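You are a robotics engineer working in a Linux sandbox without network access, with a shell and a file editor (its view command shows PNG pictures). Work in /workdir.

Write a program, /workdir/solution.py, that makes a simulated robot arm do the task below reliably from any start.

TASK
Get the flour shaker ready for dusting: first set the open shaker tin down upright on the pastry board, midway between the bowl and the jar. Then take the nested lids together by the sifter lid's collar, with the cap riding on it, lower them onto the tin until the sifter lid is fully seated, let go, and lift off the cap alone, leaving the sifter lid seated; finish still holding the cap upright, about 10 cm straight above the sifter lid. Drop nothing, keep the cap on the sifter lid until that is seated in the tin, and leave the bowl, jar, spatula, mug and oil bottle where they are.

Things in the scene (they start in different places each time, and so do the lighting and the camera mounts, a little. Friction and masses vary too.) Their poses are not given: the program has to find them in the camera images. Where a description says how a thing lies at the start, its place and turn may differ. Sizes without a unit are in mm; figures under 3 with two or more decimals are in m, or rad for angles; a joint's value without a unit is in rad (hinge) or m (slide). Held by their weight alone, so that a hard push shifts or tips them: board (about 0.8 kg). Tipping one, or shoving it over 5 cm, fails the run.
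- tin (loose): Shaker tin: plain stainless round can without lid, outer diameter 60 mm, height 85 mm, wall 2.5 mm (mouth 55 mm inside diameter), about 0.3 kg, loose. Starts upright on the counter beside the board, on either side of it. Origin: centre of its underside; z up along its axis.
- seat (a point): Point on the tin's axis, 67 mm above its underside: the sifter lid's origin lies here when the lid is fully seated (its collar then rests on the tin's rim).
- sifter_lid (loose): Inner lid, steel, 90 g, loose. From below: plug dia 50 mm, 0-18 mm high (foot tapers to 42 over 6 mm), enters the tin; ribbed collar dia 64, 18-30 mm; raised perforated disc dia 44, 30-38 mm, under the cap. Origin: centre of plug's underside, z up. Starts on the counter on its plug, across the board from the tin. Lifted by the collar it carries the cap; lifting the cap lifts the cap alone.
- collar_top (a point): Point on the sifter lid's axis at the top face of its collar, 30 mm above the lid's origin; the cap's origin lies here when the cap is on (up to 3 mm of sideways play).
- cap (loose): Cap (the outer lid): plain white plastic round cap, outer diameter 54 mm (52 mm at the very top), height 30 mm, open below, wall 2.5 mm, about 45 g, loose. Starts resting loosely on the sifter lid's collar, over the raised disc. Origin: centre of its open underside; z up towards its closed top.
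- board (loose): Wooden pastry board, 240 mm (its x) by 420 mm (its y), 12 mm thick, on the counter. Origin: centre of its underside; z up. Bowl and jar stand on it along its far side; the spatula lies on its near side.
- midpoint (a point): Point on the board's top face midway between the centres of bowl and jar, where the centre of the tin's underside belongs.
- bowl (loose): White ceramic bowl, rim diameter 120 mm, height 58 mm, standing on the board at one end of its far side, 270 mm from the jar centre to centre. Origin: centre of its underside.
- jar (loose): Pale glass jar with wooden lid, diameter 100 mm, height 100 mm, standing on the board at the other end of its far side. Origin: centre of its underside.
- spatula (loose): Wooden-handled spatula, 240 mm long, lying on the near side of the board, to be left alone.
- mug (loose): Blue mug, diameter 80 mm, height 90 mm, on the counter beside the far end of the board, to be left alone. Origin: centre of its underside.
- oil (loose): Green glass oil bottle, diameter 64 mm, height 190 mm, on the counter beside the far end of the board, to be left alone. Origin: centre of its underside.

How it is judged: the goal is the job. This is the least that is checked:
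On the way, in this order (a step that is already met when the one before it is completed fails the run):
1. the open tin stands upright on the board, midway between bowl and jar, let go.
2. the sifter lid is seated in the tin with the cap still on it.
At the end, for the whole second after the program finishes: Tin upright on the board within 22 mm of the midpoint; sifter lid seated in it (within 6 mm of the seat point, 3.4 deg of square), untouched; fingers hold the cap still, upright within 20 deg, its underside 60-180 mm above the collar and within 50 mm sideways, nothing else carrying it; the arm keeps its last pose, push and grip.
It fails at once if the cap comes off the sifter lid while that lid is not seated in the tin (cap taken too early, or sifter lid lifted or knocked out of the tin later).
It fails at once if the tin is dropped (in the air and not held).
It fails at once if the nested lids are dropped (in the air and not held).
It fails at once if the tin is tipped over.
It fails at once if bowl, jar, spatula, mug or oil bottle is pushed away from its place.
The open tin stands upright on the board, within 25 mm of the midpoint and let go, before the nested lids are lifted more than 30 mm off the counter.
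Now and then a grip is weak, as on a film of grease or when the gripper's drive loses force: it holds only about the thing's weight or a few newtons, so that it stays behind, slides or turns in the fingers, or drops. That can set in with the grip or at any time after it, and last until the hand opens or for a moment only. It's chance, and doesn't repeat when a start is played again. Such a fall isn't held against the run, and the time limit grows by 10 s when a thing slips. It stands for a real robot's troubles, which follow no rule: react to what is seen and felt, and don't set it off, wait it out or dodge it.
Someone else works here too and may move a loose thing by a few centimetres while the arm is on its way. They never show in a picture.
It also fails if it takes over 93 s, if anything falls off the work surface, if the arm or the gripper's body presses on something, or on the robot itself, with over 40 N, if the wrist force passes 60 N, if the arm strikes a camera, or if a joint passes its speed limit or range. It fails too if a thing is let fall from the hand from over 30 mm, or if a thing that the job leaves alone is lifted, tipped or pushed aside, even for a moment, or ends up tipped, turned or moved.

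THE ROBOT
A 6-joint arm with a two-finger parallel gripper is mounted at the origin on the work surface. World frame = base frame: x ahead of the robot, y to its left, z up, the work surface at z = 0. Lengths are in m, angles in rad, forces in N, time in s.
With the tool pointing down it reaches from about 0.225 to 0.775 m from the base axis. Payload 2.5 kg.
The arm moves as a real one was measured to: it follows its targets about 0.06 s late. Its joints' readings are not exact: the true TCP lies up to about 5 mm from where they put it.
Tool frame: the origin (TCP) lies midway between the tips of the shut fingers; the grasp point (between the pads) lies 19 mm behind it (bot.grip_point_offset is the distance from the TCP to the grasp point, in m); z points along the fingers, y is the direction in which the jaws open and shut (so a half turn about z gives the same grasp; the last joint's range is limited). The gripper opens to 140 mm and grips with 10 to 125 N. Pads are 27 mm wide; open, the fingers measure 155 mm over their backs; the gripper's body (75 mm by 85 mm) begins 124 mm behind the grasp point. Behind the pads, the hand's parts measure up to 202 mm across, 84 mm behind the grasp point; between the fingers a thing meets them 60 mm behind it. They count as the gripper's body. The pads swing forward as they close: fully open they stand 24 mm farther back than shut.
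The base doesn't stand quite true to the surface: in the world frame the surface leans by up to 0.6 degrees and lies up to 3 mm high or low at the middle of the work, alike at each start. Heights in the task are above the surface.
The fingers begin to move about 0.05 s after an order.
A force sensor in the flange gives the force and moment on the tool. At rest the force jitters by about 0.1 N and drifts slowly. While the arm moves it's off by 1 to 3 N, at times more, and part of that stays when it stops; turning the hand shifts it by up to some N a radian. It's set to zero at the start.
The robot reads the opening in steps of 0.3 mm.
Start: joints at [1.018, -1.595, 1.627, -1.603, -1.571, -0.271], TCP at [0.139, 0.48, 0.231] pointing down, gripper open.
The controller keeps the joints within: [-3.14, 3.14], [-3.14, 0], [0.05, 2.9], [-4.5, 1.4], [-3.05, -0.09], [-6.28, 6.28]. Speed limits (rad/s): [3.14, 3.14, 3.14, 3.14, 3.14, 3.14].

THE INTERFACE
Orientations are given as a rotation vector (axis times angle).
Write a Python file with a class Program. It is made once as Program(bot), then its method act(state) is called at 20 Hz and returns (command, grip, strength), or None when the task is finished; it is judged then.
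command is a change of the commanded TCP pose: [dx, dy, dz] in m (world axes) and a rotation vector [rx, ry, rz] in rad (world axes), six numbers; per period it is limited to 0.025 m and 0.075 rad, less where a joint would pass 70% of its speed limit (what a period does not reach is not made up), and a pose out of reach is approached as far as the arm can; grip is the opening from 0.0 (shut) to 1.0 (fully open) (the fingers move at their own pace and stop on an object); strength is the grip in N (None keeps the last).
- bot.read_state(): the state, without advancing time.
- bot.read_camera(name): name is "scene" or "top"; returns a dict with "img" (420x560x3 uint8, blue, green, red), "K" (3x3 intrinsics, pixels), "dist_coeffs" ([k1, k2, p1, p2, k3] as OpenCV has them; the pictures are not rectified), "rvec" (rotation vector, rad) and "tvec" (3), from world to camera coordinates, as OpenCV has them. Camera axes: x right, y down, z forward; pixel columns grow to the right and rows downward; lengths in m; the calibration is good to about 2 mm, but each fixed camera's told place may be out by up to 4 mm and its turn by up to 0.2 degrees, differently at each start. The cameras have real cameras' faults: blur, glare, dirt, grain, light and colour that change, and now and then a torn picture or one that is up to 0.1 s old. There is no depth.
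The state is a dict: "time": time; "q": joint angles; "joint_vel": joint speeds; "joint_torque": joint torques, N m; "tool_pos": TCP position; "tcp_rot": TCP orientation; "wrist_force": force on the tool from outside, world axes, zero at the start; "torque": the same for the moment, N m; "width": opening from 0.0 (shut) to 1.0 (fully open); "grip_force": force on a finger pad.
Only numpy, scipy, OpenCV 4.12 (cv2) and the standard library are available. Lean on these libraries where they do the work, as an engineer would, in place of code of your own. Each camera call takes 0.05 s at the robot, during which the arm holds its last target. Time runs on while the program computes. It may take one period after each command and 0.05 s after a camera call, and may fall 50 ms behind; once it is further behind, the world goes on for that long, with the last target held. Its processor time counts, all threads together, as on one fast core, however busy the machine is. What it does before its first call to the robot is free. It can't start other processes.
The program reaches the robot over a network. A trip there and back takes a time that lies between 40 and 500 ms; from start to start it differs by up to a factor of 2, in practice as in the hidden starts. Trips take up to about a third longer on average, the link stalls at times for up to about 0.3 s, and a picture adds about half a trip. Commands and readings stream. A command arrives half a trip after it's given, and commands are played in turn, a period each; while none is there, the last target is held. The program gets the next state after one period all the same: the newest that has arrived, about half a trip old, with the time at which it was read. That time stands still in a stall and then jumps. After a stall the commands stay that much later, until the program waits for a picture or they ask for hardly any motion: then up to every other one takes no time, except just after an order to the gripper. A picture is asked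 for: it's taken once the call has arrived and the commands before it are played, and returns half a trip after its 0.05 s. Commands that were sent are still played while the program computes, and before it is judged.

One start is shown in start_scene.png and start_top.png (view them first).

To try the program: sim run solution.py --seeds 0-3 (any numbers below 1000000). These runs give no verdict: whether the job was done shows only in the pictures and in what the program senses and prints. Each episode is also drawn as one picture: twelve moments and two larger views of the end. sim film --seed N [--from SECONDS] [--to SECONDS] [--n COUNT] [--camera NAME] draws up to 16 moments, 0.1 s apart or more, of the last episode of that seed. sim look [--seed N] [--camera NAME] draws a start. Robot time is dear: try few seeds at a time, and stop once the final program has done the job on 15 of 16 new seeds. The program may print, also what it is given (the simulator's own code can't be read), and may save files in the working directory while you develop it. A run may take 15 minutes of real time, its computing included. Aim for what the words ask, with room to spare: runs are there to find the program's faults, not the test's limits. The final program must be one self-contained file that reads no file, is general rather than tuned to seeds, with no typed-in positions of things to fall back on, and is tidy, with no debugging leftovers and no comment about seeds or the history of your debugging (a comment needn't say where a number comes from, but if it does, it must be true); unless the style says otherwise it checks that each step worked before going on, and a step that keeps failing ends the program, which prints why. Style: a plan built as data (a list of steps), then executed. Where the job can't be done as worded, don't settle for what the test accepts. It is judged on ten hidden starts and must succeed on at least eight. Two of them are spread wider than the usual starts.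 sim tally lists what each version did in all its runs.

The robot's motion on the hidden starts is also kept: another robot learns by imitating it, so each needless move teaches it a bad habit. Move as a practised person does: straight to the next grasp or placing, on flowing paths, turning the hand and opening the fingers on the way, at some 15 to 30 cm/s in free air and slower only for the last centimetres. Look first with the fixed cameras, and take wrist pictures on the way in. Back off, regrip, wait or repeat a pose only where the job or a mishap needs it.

View /workdir/start_scene.png

View /workdir/start_top.png

```bash
cd /workdir; ls -la; sim --help; sim run --help; sim look --help; sim film --help; nproc; python3 -V
```

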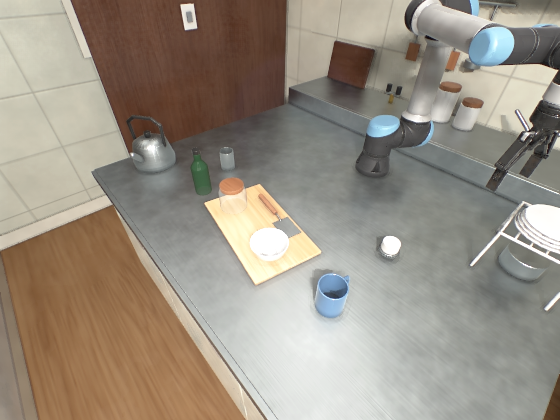

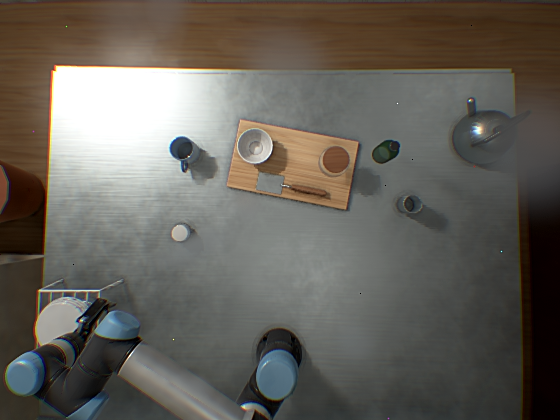

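```text
total 536
drwxr-xr-x  3 agent agent   4096 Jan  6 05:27 .
drwxr-xr-x 23 root  root    4096 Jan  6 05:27 ..
drwxr-xr-x  2 agent agent   4096 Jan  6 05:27 pics
-rw-r--r--  1 agent agent 288335 Jan  1  1970 start_scene.png
-rw-r--r--  1 agent agent 244696 Jan  1  1970 start_top.png
usage: sim [-h] {run,look,film,tally} ...

positional arguments:
  {run,look,film,tally}

options:
  -h, --help            show this help message and exit
usage: sim run [-h] [--seeds SEEDS] [--film] program

positional arguments:
  program

options:
  -h, --help     show this help message and exit
  --seeds SEEDS
  --film
usage: sim look [-h] [--seed SEED] [--camera CAMERA]

options:
  -h, --help       show this help message and exit
  --seed SEED
  --camera CAMERA
usage: sim film [-h] [--seed SEED] [--from START] [--to STOP] [--n N]
                [--camera CAMERA]

options:
  -h, --help       show this help message and exit
  --seed SEED
  --from START
  --to STOP
  --n N
  --camera CAMERA
4
Python 3.13.15
```

```bash
cd /workdir; mkdir -p data; cat > grab.py <<'E'
import numpy as np, cv2, pickle, time, os
class Program:
    def __init__(s, bot):
        s.bot=bot
        d={'state':bot.read_state(),'off':bot.grip_point_offset}
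        print(d, [a for a in dir(bot) if not a.startswith('_')])
        for k in range(3):
            for n in ('top','scene'):
                d[n,k]=bot.read_camera(n)
                print(n,bot.read_state()['time'])
        print({k:v for k,v in d['top',0].items() if k!='img'})
        print({k:v for k,v in d['scene',0].items() if k!='img'})
        i=len(os.listdir('/workdir/data'))
        pickle.dump(d,open('/workdir/data/%d_%d.pkl'%(i,int(d['top',0]['img'].sum())),'wb'))
    def act(s,st): return None
E
time sim run grab.py --seeds 0-1; ls data pics; time sim look --seed 2; time sim look --seed 2 --camera top; ls pics; python3 -c "import matplotlib, PIL"
```

```text
seed 0: ran (2.83 s)
  peaks (forces smoothed over 0.04 s; joint_speed as a share of its limit): {'wrist_N': 0.03, 'joint_speed': 0.0}
  printed:
    {'state': {'time': 0.0, 'q': array([ 1.017696, -1.5945  ,  1.627212, -1.6035  , -1.5708  , -0.27132 ]), 'joint_vel': array([ 1.84596524e-03, -1.18274454e-03, -3.76201968e-03, -1.50451126e-03,
           -3.43730569e-03,  2.04891203e-05]), 'joint_torque': array([-1.14287531e-01, -2.24847612e+01, -2.36969062e+01, -2.68549980e+00,
           -3.19913790e-03,  1.90123118e-02]), 'tool_pos': array([0.13903841, 0.48028393, 0.23119296]), 'tcp_rot': array([ 2.51136974e+00,  1.88748135e+00, -1.00757913e-05]), 'wrist_force': array([0., 0., 0.]), 'torque': array([-5.66847797e-05, -7.97572960e-04,  4.82460178e-04]), 'grip_force': 0.0, 'width': 1.0001}, 'off': 0.0188} ['MotionError', 'grip_point_offset', 'read_camera', 'read_state']
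    top 0.1917
    scene 0.425
    top 0.6917
    scene 0.9333
    top 1.1917
    scene 1.4583
    {'K': array([[419.3   ,   0.    , 281.1625],
           [  0.    , 419.3   , 184.3   ],
           [  0.    ,   0.    ,   1.    ]]), 'dist_coeffs': array([ 0.16, -0.22,  0.  ,  0.  ,  0.  ]), 'rvec': array([ 2.20290016, -2.17550148,  0.06706772]), 'tvec': array([-0.02109531,  0.55830537,  1.44272829])}
    {'K': array([[288.98333333,   0.        , 279.5       ],
           [  0.        , 288.98333333, 209.5       ],
           [  0.        ,   0.        ,   1.        ]]), 'dist_coeffs': array([-0.0033,  0.0014,  0.    ,  0.    ,  0.    ]), 'rvec': array([ 0.95447111,  2.42723622, -1.09357204]), 'tvec': array([ 0.41160909, -0.18889676,  1.31602014])}
seed 1: ran (3.12 s)
  peaks (forces smoothed over 0.04 s; joint_speed as a share of its limit): {'wrist_N': 0.03, 'joint_speed': 0.0}
  printed:
    {'state': {'time': 0.0, 'q': array([ 1.017696, -1.5945  ,  1.6272  , -1.6035  , -1.5708  , -0.271296]), 'joint_vel': array([-0.00072055,  0.00062647, -0.00321463, -0.00011433,  0.00370451,
            0.00325884]), 'joint_torque': array([ -0.10397476, -22.54712249, -23.67336883,  -2.67843732,
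             0.04935244,   0.04427578]), 'tool_pos': array([0.13904066, 0.48028757, 0.23119886]), 'tcp_rot': array([2.51139589e+00, 1.88745384e+00, 7.47635907e-06]), 'wrist_force': array([0., 0., 0.]), 'torque': array([0.00924432, 0.00616253, 0.00348336]), 'grip_force': 0.0, 'width': 1.0001}, 'off': 0.0188} ['MotionError', 'grip_point_offset', 'read_camera', 'read_state']
    top 0.2167
    scene 0.5083
    top 0.8167
    scene 1.0917
    top 1.4083
    scene 1.7417
    {'K': array([[419.3   ,   0.    , 281.1625],
           [  0.    , 419.3   , 184.3   ],
           [  0.    ,   0.    ,   1.    ]]), 'dist_coeffs': array([ 0.16, -0.22,  0.  ,  0.  ,  0.  ]), 'rvec': array([ 2.21479862, -2.18176304,  0.0934175 ]), 'tvec': array([-0.03342124,  0.5622626 ,  1.42452159])}
    {'K': array([[288.98333333,   0.        , 279.5       ],
           [  0.        , 288.98333333, 209.5       ],
           [  0.        ,   0.        ,   1.        ]]), 'dist_coeffs': array([-0.0033,  0.0014,  0.    ,  0.    ,  0.    ]), 'rvec': array([ 0.93230712,  2.47529613, -1.10660753]), 'tvec': array([ 0.44496991, -0.20447996,  1.29882796])}
2 run
data:
0_73813973.pkl
1_92274044.pkl

pics:
picture: /workdir/pics/look_1.png
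picture: /workdir/pics/look_2.png
look_1.png
look_2.png

real	0m5.258s
user	0m0.024s
sys	0m0.007s

real	0m2.040s
user	0m0.029s
sys	0m0.000s

real	0m0.585s
user	0m0.024s
sys	0m0.008s
Traceback (most recent call last):
  File "<string>", line 1, in <module>
    import matplotlib, PIL
ModuleNotFoundError: No module named 'matplotlib'
```

```bash
cd /workdir; rm data/*; cat > grab.py <<'E'
import numpy as np, cv2, pickle, time, os
class Program:
    def __init__(s, bot):
        d={}
        for k in range(2):
            for n in ('top','scene'):
                d[n,k]=bot.read_camera(n)
        i=int(d['top',0]['img'].sum())
        print(i, bot.read_state()['time'])
        pickle.dump(d,open('/workdir/data/x%d.pkl'%i,'wb'))
    def act(s,st): return None
E
cat > grabs.sh <<'E'
for s in $(seq $1 $2); do sim run grab.py --seeds $s | grep -A1 printed | tail -1; mv data/x*.pkl data/s$s.pkl; done
E
bash grabs.sh 0 15
cat > mont.py <<'E'
import pickle,cv2,numpy as np,sys
a,b=int(sys.argv[1]),int(sys.argv[2])
for n in('top','scene'):
    ims=[pickle.load(open(f'data/s{i}.pkl','rb'))[n,0]['img'] for i in range(a,b+1)]
    while len(ims)%4: ims.append(ims[0]*0)
    cv2.imwrite(f'm_{n}.png',np.vstack([np.hstack(ims[i:i+4]) for i in range(0,len(ims),4)]))
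E
python3 mont.py 0 15
```

View /workdir/m_top.png

View /workdir/m_scene.png

```text
    73813973 0.9333
    92274044 1.0917
    68416315 1.3083
    61056774 1.15
    63580599 0.9083
    102819313 1.1833
    81375643 0.9083
    68267662 1.5417
    57916645 1.0083
    103583972 1.2
    70445724 1.2667
    117249051 1.3417
    92050970 1.4417
    61481728 1.225
    86878446 1.0583
    74527406 1.5167
```

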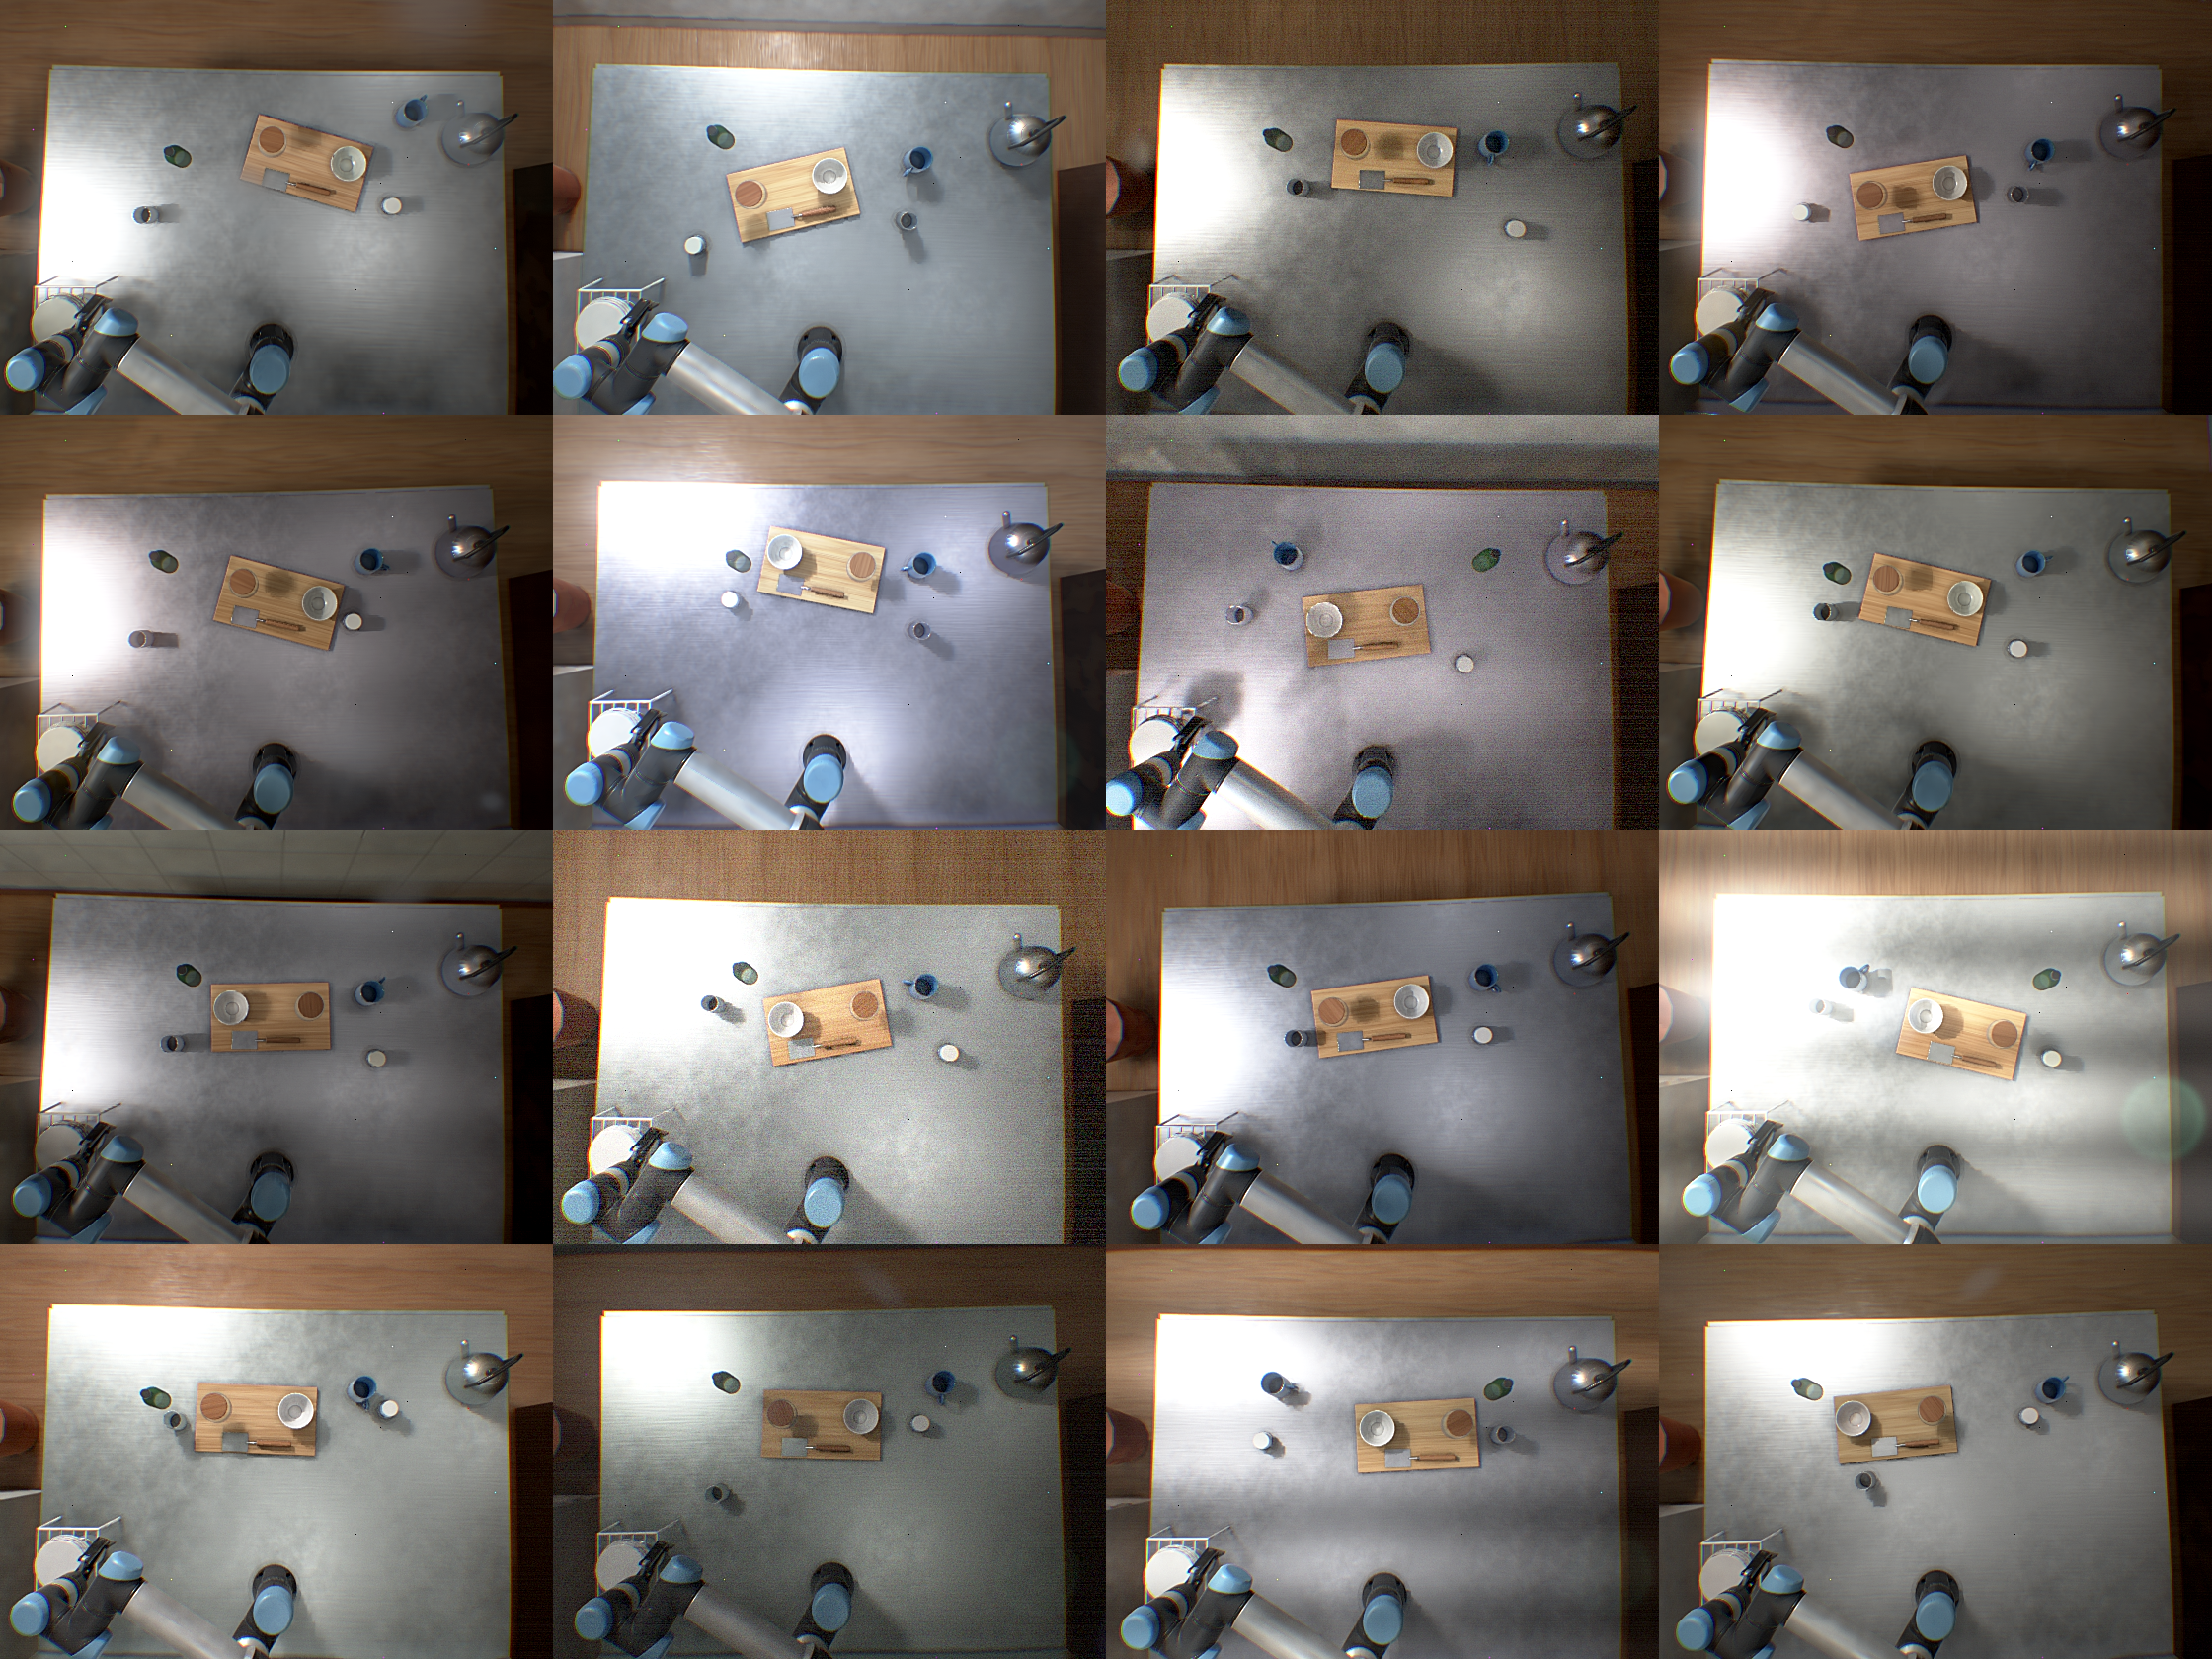

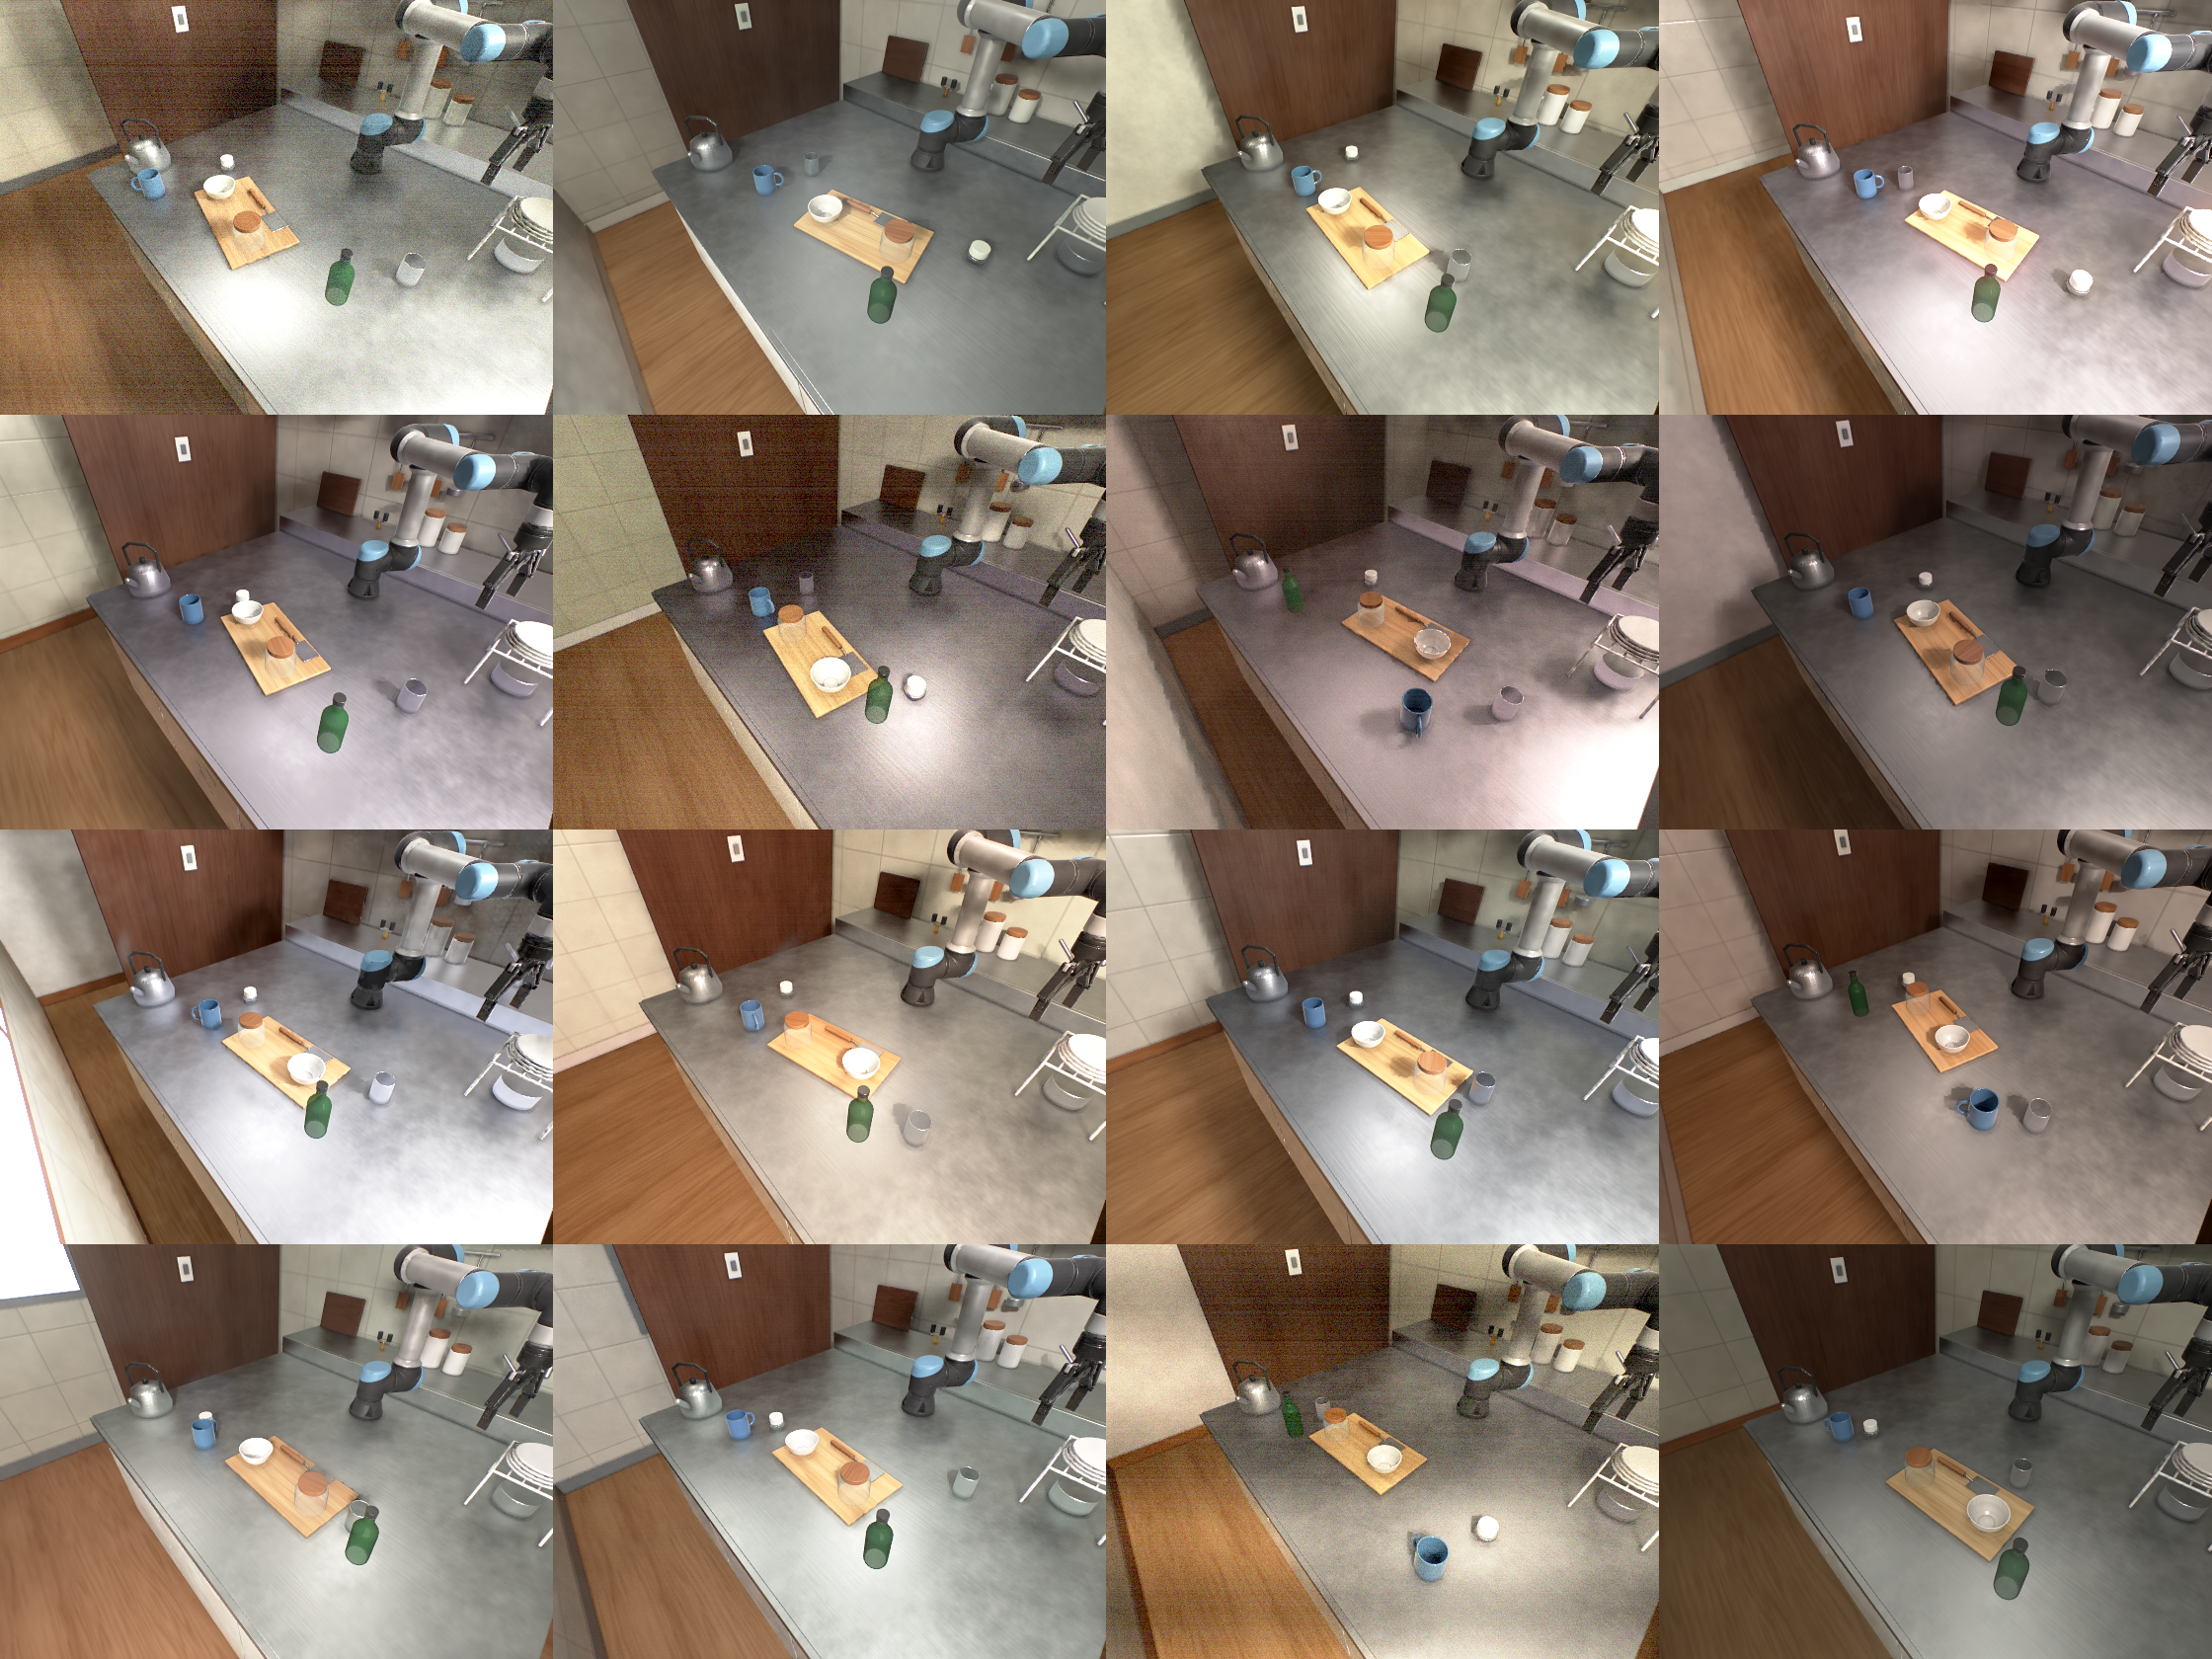

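```bash
cd /workdir; cat > zoom.py <<'E'
import pickle,cv2,numpy as np,sys
rows=[]
for i in (0,3,6,11,12,13):
    d=pickle.load(open(f'data/s{i}.pkl','rb'))
    rows.append(np.hstack([cv2.resize(d['top',0]['img'][100:270,120:450],None,fx=3,fy=3,interpolation=cv2.INTER_CUBIC),cv2.resize(d['scene',0]['img'][140:310,120:450],None,fx=3,fy=3,interpolation=cv2.INTER_CUBIC)]))
cv2.imwrite('z1.png',np.vstack(rows[:3]));cv2.imwrite('z2.png',np.vstack(rows[3:]))
for i in range(16):
    d=pickle.load(open(f'data/s{i}.pkl','rb'))
    print(i,[(-cv2.Rodrigues(d[n,0]['rvec'])[0].T@d[n,0]['tvec']).round(3) for n in('top','scene')])
E
python3 zoom.py
```

View /workdir/z1.png

View /workdir/z2.png

```text
0 [array([ 0.468, -0.016,  1.475]), array([1.068, 0.525, 0.722])]
1 [array([0.469, 0.004, 1.458]), array([1.051, 0.546, 0.724])]
2 [array([ 0.465, -0.024,  1.457]), array([1.041, 0.55 , 0.719])]
3 [array([ 0.495, -0.028,  1.49 ]), array([1.057, 0.549, 0.719])]
4 [array([ 0.486, -0.025,  1.483]), array([1.081, 0.541, 0.711])]
5 [array([ 0.472, -0.017,  1.49 ]), array([1.079, 0.545, 0.719])]
6 [array([ 0.465, -0.012,  1.455]), array([1.069, 0.552, 0.727])]
7 [array([ 0.455, -0.016,  1.466]), array([1.043, 0.53 , 0.698])]
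8 [array([ 4.690e-01, -1.000e-03,  1.491e+00]), array([1.066, 0.563, 0.717])]
9 [array([ 0.482, -0.023,  1.474]), array([1.04 , 0.544, 0.726])]
10 [array([ 0.465, -0.022,  1.479]), array([1.078, 0.537, 0.7  ])]
11 [array([ 0.481, -0.015,  1.491]), array([1.05 , 0.54 , 0.731])]
12 [array([ 0.478, -0.003,  1.464]), array([1.08 , 0.554, 0.703])]
13 [array([ 0.493, -0.006,  1.485]), array([1.041, 0.556, 0.7  ])]
14 [array([ 0.498, -0.003,  1.466]), array([1.043, 0.562, 0.736])]
15 [array([ 0.497, -0.028,  1.484]), array([1.05 , 0.536, 0.694])]
```

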